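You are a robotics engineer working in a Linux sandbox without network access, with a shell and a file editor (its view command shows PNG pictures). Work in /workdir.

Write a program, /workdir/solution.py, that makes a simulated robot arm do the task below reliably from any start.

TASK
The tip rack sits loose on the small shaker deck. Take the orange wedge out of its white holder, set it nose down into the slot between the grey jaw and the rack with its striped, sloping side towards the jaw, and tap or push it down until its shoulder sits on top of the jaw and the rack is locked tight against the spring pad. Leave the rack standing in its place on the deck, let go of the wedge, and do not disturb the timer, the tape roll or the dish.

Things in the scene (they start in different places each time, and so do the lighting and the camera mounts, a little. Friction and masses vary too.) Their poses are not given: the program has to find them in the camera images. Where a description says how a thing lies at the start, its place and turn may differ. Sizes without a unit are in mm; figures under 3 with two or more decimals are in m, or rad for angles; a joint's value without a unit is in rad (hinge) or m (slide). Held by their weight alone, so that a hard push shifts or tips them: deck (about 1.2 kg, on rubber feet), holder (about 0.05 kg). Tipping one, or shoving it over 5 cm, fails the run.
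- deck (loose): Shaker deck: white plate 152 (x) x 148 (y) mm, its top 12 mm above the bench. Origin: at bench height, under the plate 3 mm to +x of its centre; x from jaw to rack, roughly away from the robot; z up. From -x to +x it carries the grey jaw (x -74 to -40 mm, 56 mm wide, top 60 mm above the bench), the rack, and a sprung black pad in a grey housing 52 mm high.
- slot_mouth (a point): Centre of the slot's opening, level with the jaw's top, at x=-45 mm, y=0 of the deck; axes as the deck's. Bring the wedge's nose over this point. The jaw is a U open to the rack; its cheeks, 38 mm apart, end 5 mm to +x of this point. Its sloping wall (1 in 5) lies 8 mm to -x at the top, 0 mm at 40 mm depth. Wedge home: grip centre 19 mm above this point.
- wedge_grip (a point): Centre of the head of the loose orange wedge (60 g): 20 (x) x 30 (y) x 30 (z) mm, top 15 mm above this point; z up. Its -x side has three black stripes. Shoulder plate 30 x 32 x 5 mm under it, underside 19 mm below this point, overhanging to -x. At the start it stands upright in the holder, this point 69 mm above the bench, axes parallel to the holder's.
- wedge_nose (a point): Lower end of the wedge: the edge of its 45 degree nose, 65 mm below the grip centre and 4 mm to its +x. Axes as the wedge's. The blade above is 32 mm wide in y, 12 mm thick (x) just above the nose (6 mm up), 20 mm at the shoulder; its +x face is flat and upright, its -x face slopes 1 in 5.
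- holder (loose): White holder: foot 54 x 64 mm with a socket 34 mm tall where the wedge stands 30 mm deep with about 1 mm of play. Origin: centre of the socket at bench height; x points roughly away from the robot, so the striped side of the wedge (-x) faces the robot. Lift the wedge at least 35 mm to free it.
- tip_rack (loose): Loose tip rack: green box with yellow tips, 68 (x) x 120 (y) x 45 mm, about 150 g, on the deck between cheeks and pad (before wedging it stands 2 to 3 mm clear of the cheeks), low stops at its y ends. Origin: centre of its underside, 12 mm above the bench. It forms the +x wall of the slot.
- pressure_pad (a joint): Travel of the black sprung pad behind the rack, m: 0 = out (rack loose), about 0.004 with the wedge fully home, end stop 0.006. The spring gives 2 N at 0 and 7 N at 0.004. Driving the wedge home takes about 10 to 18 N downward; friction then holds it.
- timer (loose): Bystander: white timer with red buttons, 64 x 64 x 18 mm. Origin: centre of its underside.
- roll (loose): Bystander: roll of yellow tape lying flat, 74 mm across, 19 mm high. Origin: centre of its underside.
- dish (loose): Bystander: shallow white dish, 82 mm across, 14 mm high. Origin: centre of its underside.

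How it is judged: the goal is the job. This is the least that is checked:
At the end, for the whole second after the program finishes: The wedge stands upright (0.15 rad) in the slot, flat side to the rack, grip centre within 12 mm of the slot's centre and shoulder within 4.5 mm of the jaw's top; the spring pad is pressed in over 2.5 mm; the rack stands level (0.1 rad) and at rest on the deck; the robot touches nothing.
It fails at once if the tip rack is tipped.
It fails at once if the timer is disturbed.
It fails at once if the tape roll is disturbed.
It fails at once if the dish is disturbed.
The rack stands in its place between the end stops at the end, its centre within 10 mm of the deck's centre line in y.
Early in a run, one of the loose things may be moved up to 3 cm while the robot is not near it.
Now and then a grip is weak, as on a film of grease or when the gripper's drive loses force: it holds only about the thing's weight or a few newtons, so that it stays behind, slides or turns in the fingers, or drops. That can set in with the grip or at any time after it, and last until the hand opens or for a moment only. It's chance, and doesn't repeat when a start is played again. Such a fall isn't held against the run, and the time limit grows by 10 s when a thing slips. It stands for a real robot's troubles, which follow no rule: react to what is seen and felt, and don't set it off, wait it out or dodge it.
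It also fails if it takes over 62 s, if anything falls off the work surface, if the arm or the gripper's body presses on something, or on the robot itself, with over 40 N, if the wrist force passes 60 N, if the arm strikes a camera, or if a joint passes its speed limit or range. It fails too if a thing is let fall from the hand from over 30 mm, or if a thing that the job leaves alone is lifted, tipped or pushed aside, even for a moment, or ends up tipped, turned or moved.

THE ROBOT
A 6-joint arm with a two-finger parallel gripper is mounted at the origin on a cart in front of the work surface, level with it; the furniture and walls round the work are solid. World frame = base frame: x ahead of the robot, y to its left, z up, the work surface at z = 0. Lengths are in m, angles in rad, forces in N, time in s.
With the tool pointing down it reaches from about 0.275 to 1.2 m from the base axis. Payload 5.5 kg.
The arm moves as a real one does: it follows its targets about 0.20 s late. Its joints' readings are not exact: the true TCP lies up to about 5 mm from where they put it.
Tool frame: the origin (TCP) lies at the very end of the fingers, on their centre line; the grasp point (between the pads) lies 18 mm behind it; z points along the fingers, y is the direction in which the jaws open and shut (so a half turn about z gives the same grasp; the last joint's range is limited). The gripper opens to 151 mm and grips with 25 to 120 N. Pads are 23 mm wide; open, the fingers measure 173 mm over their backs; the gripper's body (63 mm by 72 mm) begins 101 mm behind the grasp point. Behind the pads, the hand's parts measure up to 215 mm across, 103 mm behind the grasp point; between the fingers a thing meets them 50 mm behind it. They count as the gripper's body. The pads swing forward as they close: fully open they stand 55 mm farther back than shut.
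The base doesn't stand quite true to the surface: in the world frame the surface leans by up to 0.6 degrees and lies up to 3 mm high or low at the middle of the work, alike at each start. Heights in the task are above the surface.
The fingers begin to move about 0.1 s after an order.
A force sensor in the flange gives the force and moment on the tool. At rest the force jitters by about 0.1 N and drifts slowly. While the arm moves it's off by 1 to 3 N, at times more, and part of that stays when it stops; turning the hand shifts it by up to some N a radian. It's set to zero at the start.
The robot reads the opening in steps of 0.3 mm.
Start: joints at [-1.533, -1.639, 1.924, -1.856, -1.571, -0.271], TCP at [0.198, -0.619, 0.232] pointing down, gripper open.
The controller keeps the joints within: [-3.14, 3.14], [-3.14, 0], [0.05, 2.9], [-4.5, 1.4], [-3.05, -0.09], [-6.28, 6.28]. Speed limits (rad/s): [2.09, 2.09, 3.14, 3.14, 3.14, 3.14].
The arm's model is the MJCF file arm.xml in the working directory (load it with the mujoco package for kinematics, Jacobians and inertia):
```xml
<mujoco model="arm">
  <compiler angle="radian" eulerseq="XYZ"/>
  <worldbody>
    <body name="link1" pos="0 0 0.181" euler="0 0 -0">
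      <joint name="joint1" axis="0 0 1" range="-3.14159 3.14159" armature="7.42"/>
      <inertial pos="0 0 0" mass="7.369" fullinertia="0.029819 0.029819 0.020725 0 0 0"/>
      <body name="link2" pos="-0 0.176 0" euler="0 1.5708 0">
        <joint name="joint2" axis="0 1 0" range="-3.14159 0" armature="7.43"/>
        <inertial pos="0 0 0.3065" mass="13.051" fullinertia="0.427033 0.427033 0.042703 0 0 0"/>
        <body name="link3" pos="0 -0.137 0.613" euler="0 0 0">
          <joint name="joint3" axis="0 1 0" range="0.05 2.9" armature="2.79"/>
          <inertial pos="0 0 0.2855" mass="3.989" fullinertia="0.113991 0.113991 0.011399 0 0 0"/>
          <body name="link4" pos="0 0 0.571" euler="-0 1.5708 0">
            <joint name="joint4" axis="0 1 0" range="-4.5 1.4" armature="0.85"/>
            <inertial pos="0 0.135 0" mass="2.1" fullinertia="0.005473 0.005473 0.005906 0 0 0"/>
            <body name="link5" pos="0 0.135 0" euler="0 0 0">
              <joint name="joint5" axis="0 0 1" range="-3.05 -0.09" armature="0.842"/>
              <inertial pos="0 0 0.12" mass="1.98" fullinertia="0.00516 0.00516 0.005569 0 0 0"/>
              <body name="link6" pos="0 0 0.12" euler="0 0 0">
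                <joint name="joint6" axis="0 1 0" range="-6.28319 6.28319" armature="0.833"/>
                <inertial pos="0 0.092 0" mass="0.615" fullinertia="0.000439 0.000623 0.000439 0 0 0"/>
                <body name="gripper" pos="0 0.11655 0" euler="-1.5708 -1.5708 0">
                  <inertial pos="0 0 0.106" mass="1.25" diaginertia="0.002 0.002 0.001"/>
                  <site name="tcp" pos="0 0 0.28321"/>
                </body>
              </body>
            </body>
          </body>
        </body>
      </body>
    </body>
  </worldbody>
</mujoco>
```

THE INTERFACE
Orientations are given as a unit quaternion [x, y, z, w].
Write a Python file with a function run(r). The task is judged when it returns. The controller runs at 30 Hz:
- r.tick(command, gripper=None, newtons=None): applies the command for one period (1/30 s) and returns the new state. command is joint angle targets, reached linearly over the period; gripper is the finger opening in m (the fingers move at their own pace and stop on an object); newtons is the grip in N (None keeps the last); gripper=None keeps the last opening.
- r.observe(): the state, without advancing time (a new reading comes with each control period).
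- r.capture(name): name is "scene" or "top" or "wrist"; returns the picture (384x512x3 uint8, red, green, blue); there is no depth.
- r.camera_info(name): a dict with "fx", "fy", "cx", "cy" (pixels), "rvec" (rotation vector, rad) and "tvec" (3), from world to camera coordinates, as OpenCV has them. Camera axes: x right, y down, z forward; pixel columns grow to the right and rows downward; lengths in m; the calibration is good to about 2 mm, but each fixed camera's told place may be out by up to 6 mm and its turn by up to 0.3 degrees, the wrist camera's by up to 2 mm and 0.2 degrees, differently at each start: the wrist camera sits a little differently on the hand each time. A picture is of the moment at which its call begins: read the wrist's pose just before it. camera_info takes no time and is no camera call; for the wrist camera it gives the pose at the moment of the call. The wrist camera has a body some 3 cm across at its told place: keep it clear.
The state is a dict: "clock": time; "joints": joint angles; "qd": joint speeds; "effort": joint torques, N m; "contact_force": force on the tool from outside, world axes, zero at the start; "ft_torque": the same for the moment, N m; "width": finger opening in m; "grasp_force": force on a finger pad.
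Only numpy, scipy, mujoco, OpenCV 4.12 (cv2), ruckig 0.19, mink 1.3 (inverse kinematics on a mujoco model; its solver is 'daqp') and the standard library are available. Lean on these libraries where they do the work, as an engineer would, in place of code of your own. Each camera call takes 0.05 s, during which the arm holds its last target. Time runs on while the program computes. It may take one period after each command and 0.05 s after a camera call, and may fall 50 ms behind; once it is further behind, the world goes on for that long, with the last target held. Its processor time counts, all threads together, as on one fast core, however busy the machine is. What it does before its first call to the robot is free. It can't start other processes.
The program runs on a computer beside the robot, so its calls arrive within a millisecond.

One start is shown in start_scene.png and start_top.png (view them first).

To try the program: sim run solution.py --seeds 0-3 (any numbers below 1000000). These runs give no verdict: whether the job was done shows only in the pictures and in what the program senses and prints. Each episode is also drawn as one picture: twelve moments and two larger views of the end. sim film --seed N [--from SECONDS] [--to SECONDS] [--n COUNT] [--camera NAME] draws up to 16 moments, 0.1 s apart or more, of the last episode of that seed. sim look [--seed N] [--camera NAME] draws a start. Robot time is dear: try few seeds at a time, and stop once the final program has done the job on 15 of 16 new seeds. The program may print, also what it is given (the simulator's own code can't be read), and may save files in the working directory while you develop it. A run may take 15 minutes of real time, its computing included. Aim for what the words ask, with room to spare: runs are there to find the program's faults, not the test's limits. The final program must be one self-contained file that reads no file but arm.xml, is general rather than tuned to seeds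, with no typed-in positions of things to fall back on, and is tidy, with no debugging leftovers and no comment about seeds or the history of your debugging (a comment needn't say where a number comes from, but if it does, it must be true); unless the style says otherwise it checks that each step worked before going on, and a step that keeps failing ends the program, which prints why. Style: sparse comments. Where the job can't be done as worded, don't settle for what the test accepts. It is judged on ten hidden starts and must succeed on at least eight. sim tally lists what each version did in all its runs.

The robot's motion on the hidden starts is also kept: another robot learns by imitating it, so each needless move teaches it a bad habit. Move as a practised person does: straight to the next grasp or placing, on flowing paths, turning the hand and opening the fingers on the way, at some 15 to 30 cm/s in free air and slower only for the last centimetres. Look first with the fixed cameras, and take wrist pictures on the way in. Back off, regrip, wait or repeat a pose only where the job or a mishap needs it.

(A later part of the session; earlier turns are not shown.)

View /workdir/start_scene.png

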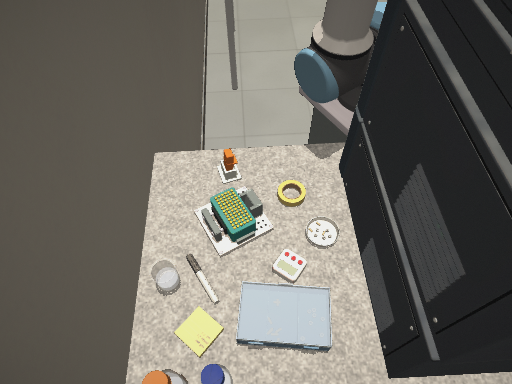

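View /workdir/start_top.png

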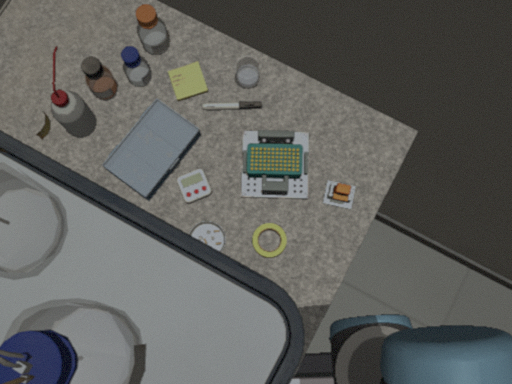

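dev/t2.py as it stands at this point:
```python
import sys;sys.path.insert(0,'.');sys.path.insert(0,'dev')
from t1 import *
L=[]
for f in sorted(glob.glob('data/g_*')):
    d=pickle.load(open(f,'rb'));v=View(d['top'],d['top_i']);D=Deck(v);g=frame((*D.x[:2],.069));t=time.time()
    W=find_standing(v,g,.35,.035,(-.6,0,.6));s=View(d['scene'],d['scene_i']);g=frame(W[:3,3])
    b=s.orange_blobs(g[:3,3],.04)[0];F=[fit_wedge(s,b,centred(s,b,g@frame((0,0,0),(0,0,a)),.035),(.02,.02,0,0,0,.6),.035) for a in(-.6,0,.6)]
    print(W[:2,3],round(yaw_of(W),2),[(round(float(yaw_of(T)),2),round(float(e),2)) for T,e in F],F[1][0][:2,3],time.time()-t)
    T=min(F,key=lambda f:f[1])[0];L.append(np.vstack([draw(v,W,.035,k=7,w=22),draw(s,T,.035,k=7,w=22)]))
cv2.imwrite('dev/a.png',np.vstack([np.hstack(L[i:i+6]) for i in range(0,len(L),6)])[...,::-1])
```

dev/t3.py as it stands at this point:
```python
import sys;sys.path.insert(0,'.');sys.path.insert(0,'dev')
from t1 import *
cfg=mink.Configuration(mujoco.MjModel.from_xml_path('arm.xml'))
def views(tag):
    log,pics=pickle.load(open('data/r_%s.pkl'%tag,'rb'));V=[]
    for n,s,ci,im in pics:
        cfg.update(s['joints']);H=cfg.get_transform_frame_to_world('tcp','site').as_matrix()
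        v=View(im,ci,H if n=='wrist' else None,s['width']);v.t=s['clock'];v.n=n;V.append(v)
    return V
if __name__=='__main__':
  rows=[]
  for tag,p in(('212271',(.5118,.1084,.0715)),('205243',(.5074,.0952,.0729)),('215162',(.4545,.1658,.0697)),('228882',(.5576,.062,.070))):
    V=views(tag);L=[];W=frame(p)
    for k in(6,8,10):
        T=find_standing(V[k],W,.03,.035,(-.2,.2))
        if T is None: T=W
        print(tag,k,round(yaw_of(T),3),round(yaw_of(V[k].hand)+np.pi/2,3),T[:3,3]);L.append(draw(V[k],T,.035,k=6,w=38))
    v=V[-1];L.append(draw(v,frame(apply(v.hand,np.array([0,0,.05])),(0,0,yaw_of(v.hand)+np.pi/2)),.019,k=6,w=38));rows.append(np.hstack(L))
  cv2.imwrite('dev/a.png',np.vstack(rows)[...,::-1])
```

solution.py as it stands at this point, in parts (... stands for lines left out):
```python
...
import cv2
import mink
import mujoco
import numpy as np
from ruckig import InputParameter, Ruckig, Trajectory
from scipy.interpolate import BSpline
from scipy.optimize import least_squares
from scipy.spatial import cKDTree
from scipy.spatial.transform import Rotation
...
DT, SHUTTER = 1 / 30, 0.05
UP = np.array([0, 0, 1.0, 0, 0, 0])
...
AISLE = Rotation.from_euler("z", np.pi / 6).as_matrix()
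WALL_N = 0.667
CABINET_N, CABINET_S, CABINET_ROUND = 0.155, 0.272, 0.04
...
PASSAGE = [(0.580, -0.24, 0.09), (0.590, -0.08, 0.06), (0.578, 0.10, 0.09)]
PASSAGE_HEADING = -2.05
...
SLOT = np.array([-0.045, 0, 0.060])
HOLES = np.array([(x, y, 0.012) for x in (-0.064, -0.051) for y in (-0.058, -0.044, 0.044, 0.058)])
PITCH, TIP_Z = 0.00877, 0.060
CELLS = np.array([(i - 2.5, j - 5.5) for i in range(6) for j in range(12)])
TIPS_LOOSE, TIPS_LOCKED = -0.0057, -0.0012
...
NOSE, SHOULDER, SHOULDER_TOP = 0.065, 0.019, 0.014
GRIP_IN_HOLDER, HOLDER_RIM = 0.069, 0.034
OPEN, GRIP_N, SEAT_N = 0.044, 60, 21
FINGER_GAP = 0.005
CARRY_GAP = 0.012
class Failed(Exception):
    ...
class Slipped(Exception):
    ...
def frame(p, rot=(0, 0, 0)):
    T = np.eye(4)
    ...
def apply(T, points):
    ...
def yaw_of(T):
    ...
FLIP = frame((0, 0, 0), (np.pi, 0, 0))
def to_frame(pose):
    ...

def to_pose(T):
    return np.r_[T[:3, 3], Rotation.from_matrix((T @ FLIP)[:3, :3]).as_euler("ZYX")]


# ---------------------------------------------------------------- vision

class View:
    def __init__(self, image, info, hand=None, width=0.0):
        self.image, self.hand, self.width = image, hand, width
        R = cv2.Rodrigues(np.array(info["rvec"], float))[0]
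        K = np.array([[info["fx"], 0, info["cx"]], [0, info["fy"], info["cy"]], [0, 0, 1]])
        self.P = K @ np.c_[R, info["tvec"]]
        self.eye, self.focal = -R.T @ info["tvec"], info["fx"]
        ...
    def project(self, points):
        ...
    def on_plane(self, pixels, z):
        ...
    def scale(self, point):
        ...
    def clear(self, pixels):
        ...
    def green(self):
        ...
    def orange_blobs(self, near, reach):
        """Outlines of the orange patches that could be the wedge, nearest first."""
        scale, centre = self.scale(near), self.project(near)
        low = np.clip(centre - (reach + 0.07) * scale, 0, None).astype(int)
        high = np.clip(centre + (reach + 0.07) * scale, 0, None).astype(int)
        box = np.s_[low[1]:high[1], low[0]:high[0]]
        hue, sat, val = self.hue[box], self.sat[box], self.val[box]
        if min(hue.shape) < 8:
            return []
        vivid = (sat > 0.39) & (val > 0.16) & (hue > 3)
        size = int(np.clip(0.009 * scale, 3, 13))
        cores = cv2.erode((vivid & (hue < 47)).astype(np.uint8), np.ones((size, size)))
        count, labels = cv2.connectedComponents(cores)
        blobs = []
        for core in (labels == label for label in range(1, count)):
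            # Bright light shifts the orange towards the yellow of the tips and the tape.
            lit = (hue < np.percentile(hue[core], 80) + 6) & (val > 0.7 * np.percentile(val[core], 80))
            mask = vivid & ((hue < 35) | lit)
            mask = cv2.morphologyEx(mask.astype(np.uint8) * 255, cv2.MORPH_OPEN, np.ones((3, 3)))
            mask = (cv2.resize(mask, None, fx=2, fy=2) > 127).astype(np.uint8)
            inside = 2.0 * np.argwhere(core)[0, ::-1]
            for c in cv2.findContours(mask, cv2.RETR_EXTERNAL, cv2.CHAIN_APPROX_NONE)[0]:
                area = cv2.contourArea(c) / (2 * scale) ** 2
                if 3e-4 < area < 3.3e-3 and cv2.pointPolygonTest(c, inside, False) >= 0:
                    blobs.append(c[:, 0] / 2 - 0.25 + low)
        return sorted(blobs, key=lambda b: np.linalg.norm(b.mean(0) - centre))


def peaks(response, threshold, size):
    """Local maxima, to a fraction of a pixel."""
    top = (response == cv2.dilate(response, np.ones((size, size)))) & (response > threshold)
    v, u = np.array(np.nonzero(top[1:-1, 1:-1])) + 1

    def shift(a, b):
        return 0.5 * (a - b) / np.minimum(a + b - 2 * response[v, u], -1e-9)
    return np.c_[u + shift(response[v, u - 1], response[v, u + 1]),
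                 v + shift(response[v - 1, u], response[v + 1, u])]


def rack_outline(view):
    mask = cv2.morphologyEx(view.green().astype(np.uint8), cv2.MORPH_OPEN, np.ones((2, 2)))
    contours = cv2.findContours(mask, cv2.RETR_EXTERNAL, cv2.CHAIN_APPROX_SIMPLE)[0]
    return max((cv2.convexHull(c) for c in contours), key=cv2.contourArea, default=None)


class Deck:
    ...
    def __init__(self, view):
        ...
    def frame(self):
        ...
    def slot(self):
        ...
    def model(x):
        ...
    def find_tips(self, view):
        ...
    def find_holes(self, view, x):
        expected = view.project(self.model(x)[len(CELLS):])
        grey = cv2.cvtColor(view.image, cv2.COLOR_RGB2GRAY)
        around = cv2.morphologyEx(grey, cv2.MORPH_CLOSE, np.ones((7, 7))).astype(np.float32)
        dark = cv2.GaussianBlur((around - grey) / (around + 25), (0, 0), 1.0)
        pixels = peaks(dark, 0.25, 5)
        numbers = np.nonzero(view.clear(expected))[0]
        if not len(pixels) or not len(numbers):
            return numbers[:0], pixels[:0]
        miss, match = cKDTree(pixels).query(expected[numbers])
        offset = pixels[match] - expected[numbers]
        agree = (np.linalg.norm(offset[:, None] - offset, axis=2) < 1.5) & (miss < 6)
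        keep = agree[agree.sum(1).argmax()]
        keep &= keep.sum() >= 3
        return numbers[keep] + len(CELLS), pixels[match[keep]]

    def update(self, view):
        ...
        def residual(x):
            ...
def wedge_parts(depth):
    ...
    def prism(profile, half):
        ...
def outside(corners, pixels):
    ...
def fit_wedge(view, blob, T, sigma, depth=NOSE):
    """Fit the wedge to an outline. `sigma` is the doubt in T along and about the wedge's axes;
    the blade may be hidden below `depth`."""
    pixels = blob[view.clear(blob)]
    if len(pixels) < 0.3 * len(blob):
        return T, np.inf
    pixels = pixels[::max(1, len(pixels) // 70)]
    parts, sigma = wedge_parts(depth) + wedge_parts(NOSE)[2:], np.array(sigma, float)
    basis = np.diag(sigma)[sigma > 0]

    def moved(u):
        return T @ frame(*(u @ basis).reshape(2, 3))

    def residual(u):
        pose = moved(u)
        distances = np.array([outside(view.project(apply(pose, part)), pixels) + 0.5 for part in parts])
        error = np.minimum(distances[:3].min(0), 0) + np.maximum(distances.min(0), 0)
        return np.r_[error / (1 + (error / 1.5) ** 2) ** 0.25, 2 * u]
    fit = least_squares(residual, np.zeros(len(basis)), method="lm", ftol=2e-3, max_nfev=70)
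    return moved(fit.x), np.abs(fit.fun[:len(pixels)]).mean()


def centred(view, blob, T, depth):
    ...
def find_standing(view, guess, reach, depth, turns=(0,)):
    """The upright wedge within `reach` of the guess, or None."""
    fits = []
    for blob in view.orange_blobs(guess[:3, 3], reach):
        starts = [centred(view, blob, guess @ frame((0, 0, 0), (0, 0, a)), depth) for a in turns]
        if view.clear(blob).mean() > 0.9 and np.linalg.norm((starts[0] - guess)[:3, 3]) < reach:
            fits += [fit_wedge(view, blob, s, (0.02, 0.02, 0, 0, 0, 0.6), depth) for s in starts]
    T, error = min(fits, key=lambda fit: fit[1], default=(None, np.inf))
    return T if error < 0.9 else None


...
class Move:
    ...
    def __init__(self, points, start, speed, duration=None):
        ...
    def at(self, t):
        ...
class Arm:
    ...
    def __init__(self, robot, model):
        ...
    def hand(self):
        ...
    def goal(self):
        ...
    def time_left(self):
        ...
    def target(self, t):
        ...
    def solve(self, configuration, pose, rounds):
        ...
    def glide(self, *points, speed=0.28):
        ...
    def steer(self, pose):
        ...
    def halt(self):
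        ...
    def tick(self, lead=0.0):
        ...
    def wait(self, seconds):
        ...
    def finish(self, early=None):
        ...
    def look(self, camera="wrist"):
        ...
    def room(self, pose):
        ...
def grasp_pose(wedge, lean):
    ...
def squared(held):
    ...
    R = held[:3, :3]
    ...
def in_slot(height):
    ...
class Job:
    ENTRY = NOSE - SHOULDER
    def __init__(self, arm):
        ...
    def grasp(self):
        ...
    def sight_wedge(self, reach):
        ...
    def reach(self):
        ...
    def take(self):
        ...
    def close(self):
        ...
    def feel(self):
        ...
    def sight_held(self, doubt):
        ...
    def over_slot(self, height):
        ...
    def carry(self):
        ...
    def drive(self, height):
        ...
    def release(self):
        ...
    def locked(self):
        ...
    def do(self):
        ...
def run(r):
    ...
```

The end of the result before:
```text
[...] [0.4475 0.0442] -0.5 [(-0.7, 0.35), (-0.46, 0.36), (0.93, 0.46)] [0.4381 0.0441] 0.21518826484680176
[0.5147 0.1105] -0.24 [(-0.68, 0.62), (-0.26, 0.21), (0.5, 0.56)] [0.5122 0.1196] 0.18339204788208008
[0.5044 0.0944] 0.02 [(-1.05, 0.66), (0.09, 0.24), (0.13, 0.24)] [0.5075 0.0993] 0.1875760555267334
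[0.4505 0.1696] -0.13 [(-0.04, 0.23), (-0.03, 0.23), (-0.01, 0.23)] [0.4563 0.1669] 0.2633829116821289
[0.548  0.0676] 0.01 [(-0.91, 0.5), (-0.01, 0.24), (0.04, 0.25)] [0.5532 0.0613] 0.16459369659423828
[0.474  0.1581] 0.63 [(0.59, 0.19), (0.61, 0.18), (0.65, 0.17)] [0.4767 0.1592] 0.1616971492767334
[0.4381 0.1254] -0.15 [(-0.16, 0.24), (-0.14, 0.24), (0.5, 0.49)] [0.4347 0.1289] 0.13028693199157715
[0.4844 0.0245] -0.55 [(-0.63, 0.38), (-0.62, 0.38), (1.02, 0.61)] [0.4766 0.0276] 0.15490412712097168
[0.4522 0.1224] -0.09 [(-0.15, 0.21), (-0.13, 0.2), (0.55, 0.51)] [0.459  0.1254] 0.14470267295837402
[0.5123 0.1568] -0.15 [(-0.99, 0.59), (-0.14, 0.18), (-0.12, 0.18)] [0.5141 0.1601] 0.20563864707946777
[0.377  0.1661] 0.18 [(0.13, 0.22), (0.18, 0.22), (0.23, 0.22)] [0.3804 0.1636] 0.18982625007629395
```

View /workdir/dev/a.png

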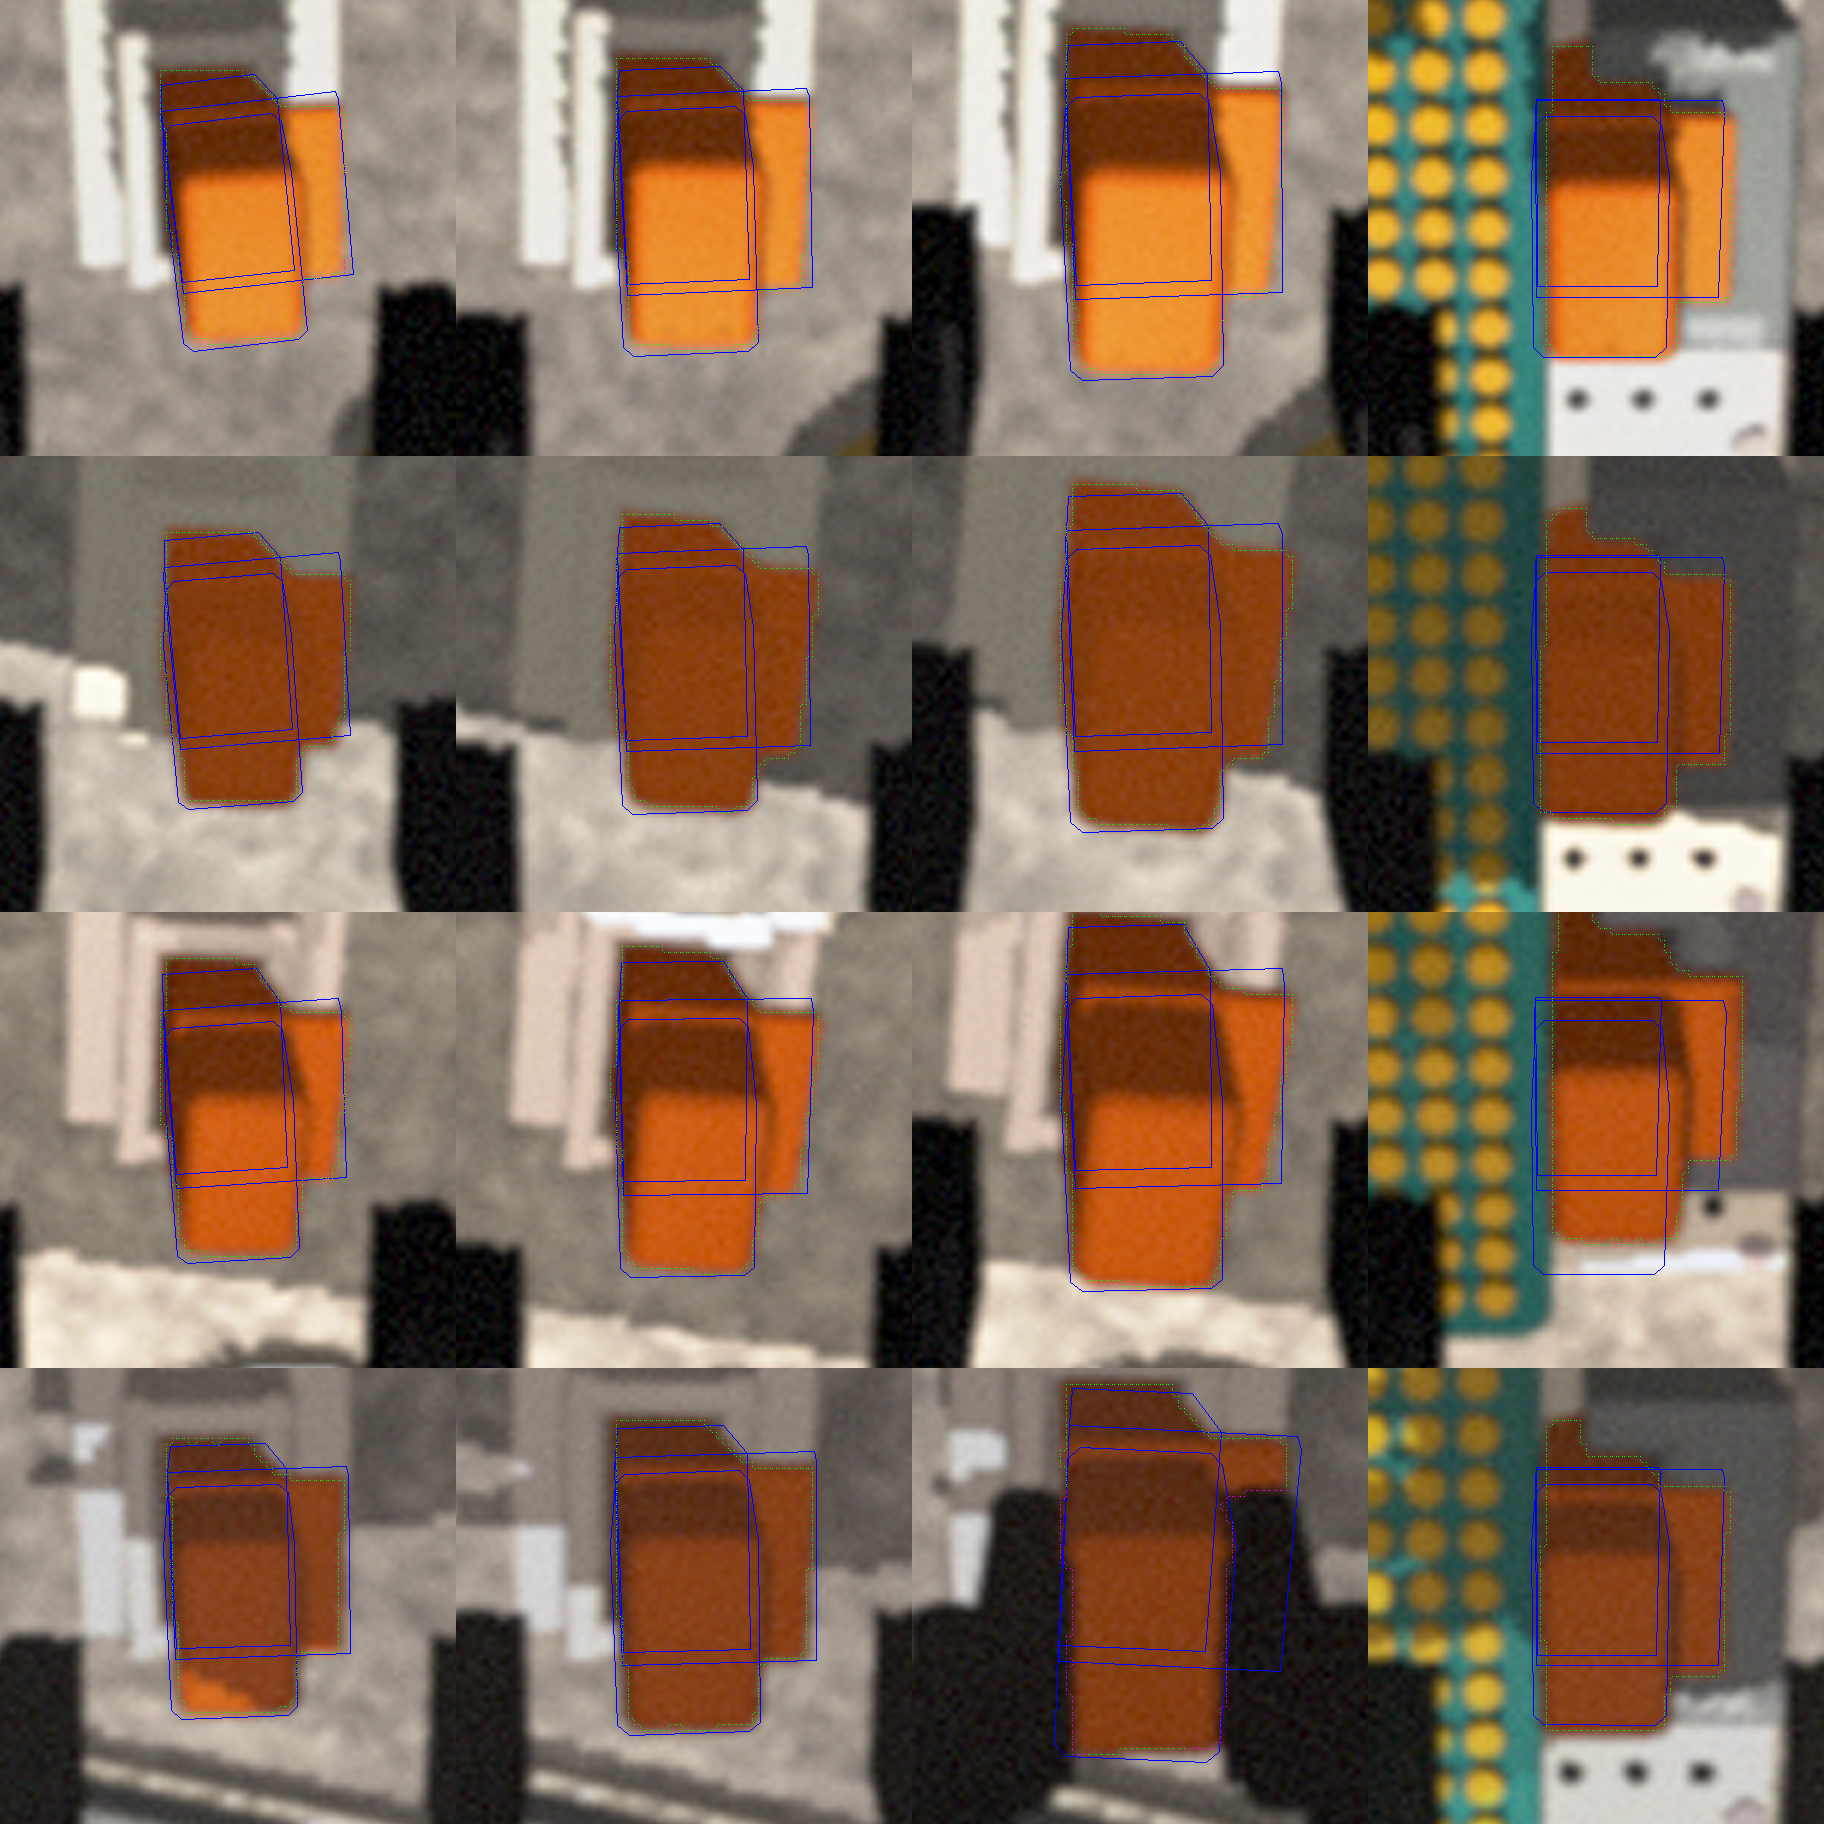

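```bash
cd /workdir; sed -i 's/(0.02, 0.02, 0, 0, 0, 0.6), depth) for s in starts/(0.02, 0.02, 0, 0.02, 0.08, 0.6), depth) for s in starts/; s/ftol=2e-3, max_nfev=70/ftol=2e-3, max_nfev=70/' solution.py; sed -i 's/3),T\[:3,3\]);L/3),T[:3,3],T[2,:2]);L/' dev/t3.py; python dev/t3.py
```

View /workdir/dev/a.png

```text
212271 6 -0.197 -0.31 [0.5116 0.1097 0.0715] [0.0098 0.0074]
212271 8 -0.204 -0.238 [0.5118 0.1091 0.0715] [0.0191 0.0084]
212271 10 -0.198 -0.222 [0.5117 0.1087 0.0715] [0.0206 0.0068]
205243 6 0.001 0.069 [0.5058 0.0953 0.0729] [0.053  0.0049]
205243 8 0.005 0.117 [0.5058 0.0957 0.0729] [0.0543 0.0068]
205243 10 0.016 0.135 [0.506  0.0955 0.0729] [0.0518 0.008 ]
215162 6 -0.049 -0.015 [0.4532 0.1667 0.0697] [0.0425 0.0007]
215162 8 -0.05 0.04 [0.4535 0.1666 0.0697] [0.0415 0.0043]
215162 10 -0.042 0.048 [0.4535 0.1661 0.0697] [0.0459 0.0054]
228882 6 0.021 -0.005 [0.5573 0.0623 0.07  ] [0.0375 0.012 ]
228882 8 0.035 0.024 [0.5575 0.0622 0.07  ] [0.0373 0.0123]
228882 10 0.0 0.049 [0.5576 0.062  0.07  ] [0. 0.]
```

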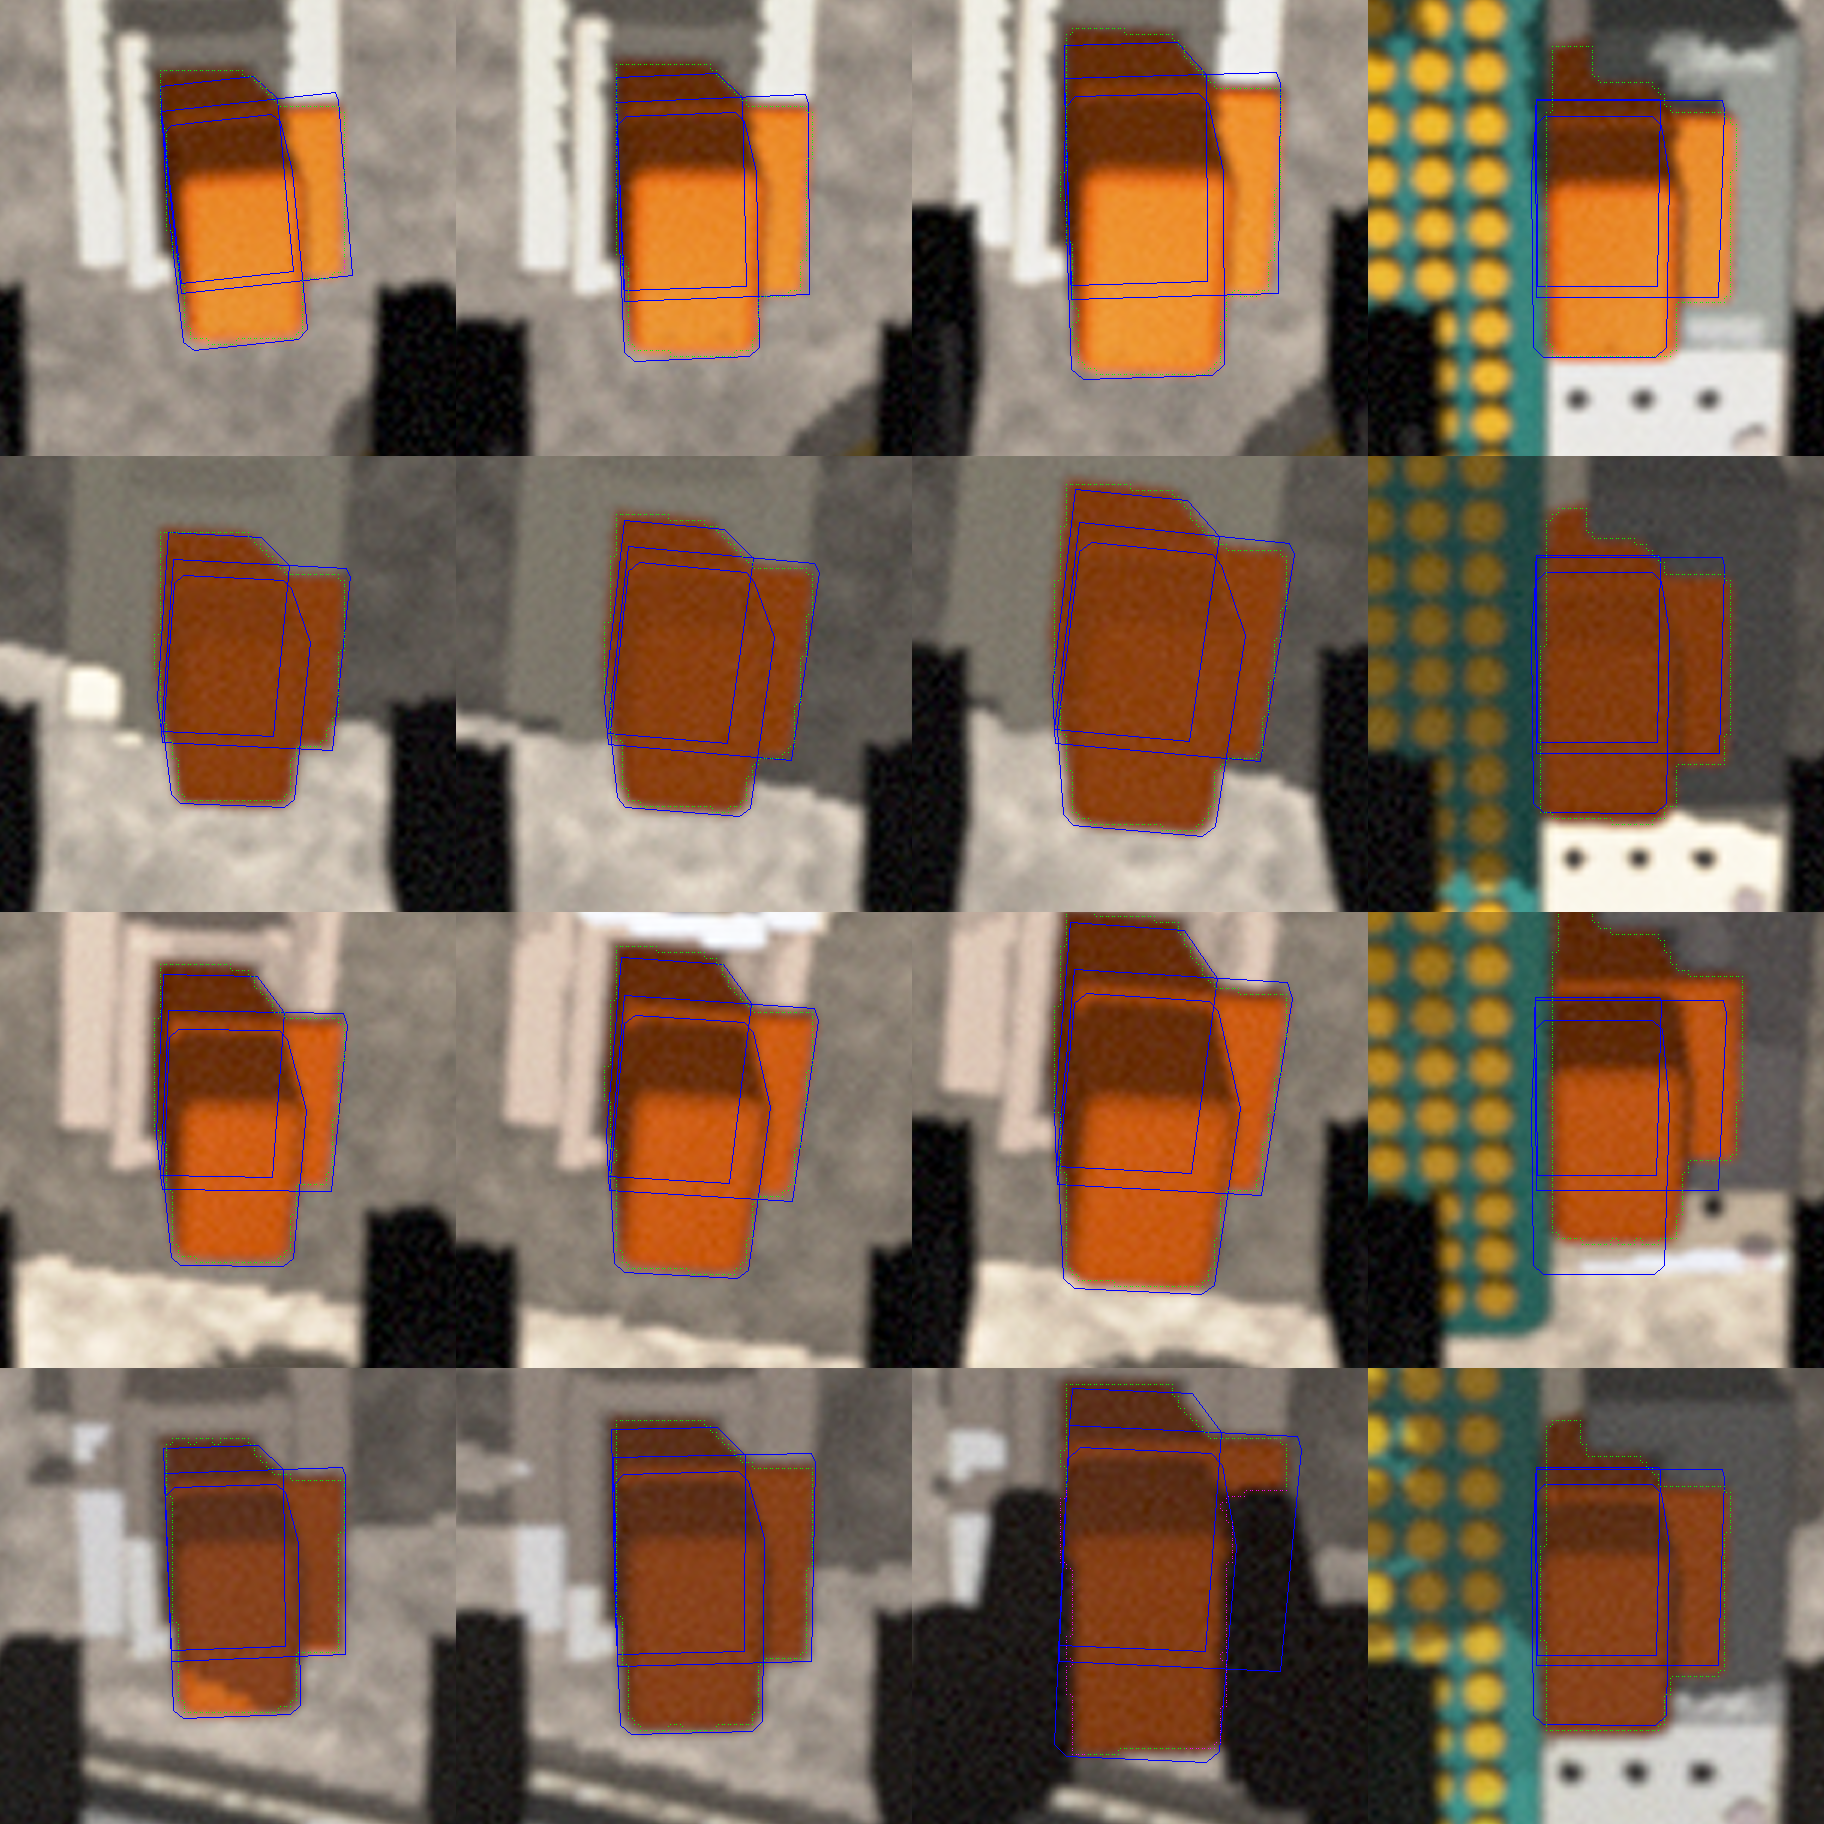

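```bash
cd /workdir; python - <<'E'
s=open('solution.py').read()
a=s.index('            mask = cv2.morphologyEx(mask.astype');b=s.index('            inside = 2.0')
s=s[:a]+'''            mask = cv2.morphologyEx(mask.astype(np.uint8), cv2.MORPH_OPEN, kernel(3))
            # The edge lies where the colour has fallen to half, whatever grey is behind it.
            share = chroma / (cv2.dilate(chroma * mask, kernel(5)) + 1e-3) * cv2.dilate(mask, kernel(3))
            share[cv2.erode(mask, kernel(5)) > 0] = 1
            mask = (cv2.resize(share, None, fx=2, fy=2) > 0.5).astype(np.uint8)
'''+s[b:]
s=s.replace('''        vivid = (sat > 0.39)''','''        chroma = self.rgb[box][..., 0] - self.rgb[box][..., 2]
        vivid = (sat > 0.39)''')
s=s.replace("np.ones((size, size))","kernel(size)").replace("np.ones((2, 2))","kernel(2)").replace("np.ones((7, 7))","kernel(7)")
s=s.replace('''class View:''','''def kernel(size):
    return np.ones((size, size), np.uint8)


class View:''').replace("pixels) + 0.5 for","pixels) + 0.3 for")
open('solution.py','w').write(s)
E
python dev/t2.py;python dev/t3.py
```

View /workdir/dev/a.png

```text
[0.4998 0.0756] 0.21 [(-0.97, 0.57), (0.13, 0.22), (0.2, 0.22)] [0.5119 0.0723] 0.1822037696838379
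[0.4475 0.0445] -0.53 [(-0.6, 0.3), (-0.58, 0.3), (0.93, 0.57)] [0.4385 0.0445] 0.17533373832702637
[0.5148 0.1112] -0.27 [(-0.65, 0.57), (-0.33, 0.35), (0.96, 0.58)] [0.5123 0.1197] 0.16376781463623047
[0.5046 0.0947] -0.0 [(-1.05, 0.6), (-0.09, 0.45), (-0.07, 0.45)] [0.5086 0.0998] 0.18100500106811523
[0.4507 0.1698] -0.07 [(-0.17, 0.37), (-0.15, 0.36), (0.6, 0.58)] [0.4566 0.1667] 0.3619372844696045
[0.5481 0.0677] -0.02 [(-0.7, 0.74), (-0.13, 0.53), (-0.12, 0.53)] [0.5541 0.0605] 0.16809439659118652
[0.474  0.1577] 0.6 [(0.15, 0.41), (0.67, 0.18), (0.68, 0.18)] [0.4776 0.1593] 0.18289566040039062
[0.4379 0.1252] -0.15 [(-0.27, 0.52), (-0.23, 0.5), (0.88, 0.71)] [0.4341 0.1282] 0.14302706718444824
[0.4846 0.0246] -0.57 [(-0.57, 0.37), (-0.57, 0.37), (1.02, 0.73)] [0.4772 0.0285] 0.14723443984985352
[0.4518 0.1225] -0.12 [(-0.23, 0.44), (-0.17, 0.43), (0.55, 0.63)] [0.4586 0.1249] 0.1935136318206787
[0.5131 0.1573] -0.09 [(-0.86, 0.73), (-0.14, 0.42), (-0.12, 0.41)] [0.5137 0.1593] 0.14440417289733887
[0.3767 0.1663] 0.18 [(0.1, 0.2), (0.12, 0.2), (0.17, 0.2)] [0.3812 0.1641] 0.19808554649353027
212271 6 -0.211 -0.31 [0.5113 0.1094 0.0715] [0.0276 0.0144]
212271 8 -0.23 -0.238 [0.5115 0.1087 0.0715] [0.0263 0.0155]
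212271 10 -0.21 -0.222 [0.5115 0.1085 0.0715] [0.0297 0.0145]
205243 6 0.042 0.069 [0.5066 0.0954 0.0729] [0.0338 0.0056]
205243 8 0.042 0.117 [0.5066 0.0955 0.0729] [0.0352 0.0105]
205243 10 0.045 0.135 [0.5066 0.0954 0.0729] [0.0361 0.0082]
215162 6 -0.014 -0.015 [0.4539 0.1661 0.0697] [0.0302 0.0042]
215162 8 0.004 0.04 [0.454  0.166  0.0697] [0.0327 0.0089]
215162 10 -0.007 0.048 [0.454  0.1657 0.0697] [0.0389 0.0049]
228882 6 0.002 -0.005 [0.5576 0.0621 0.07  ] [0.0309 0.009 ]
228882 8 0.046 0.024 [0.5576 0.0619 0.07  ] [0.0345 0.0121]
228882 10 0.0 0.049 [0.5576 0.062  0.07  ] [0. 0.]
```

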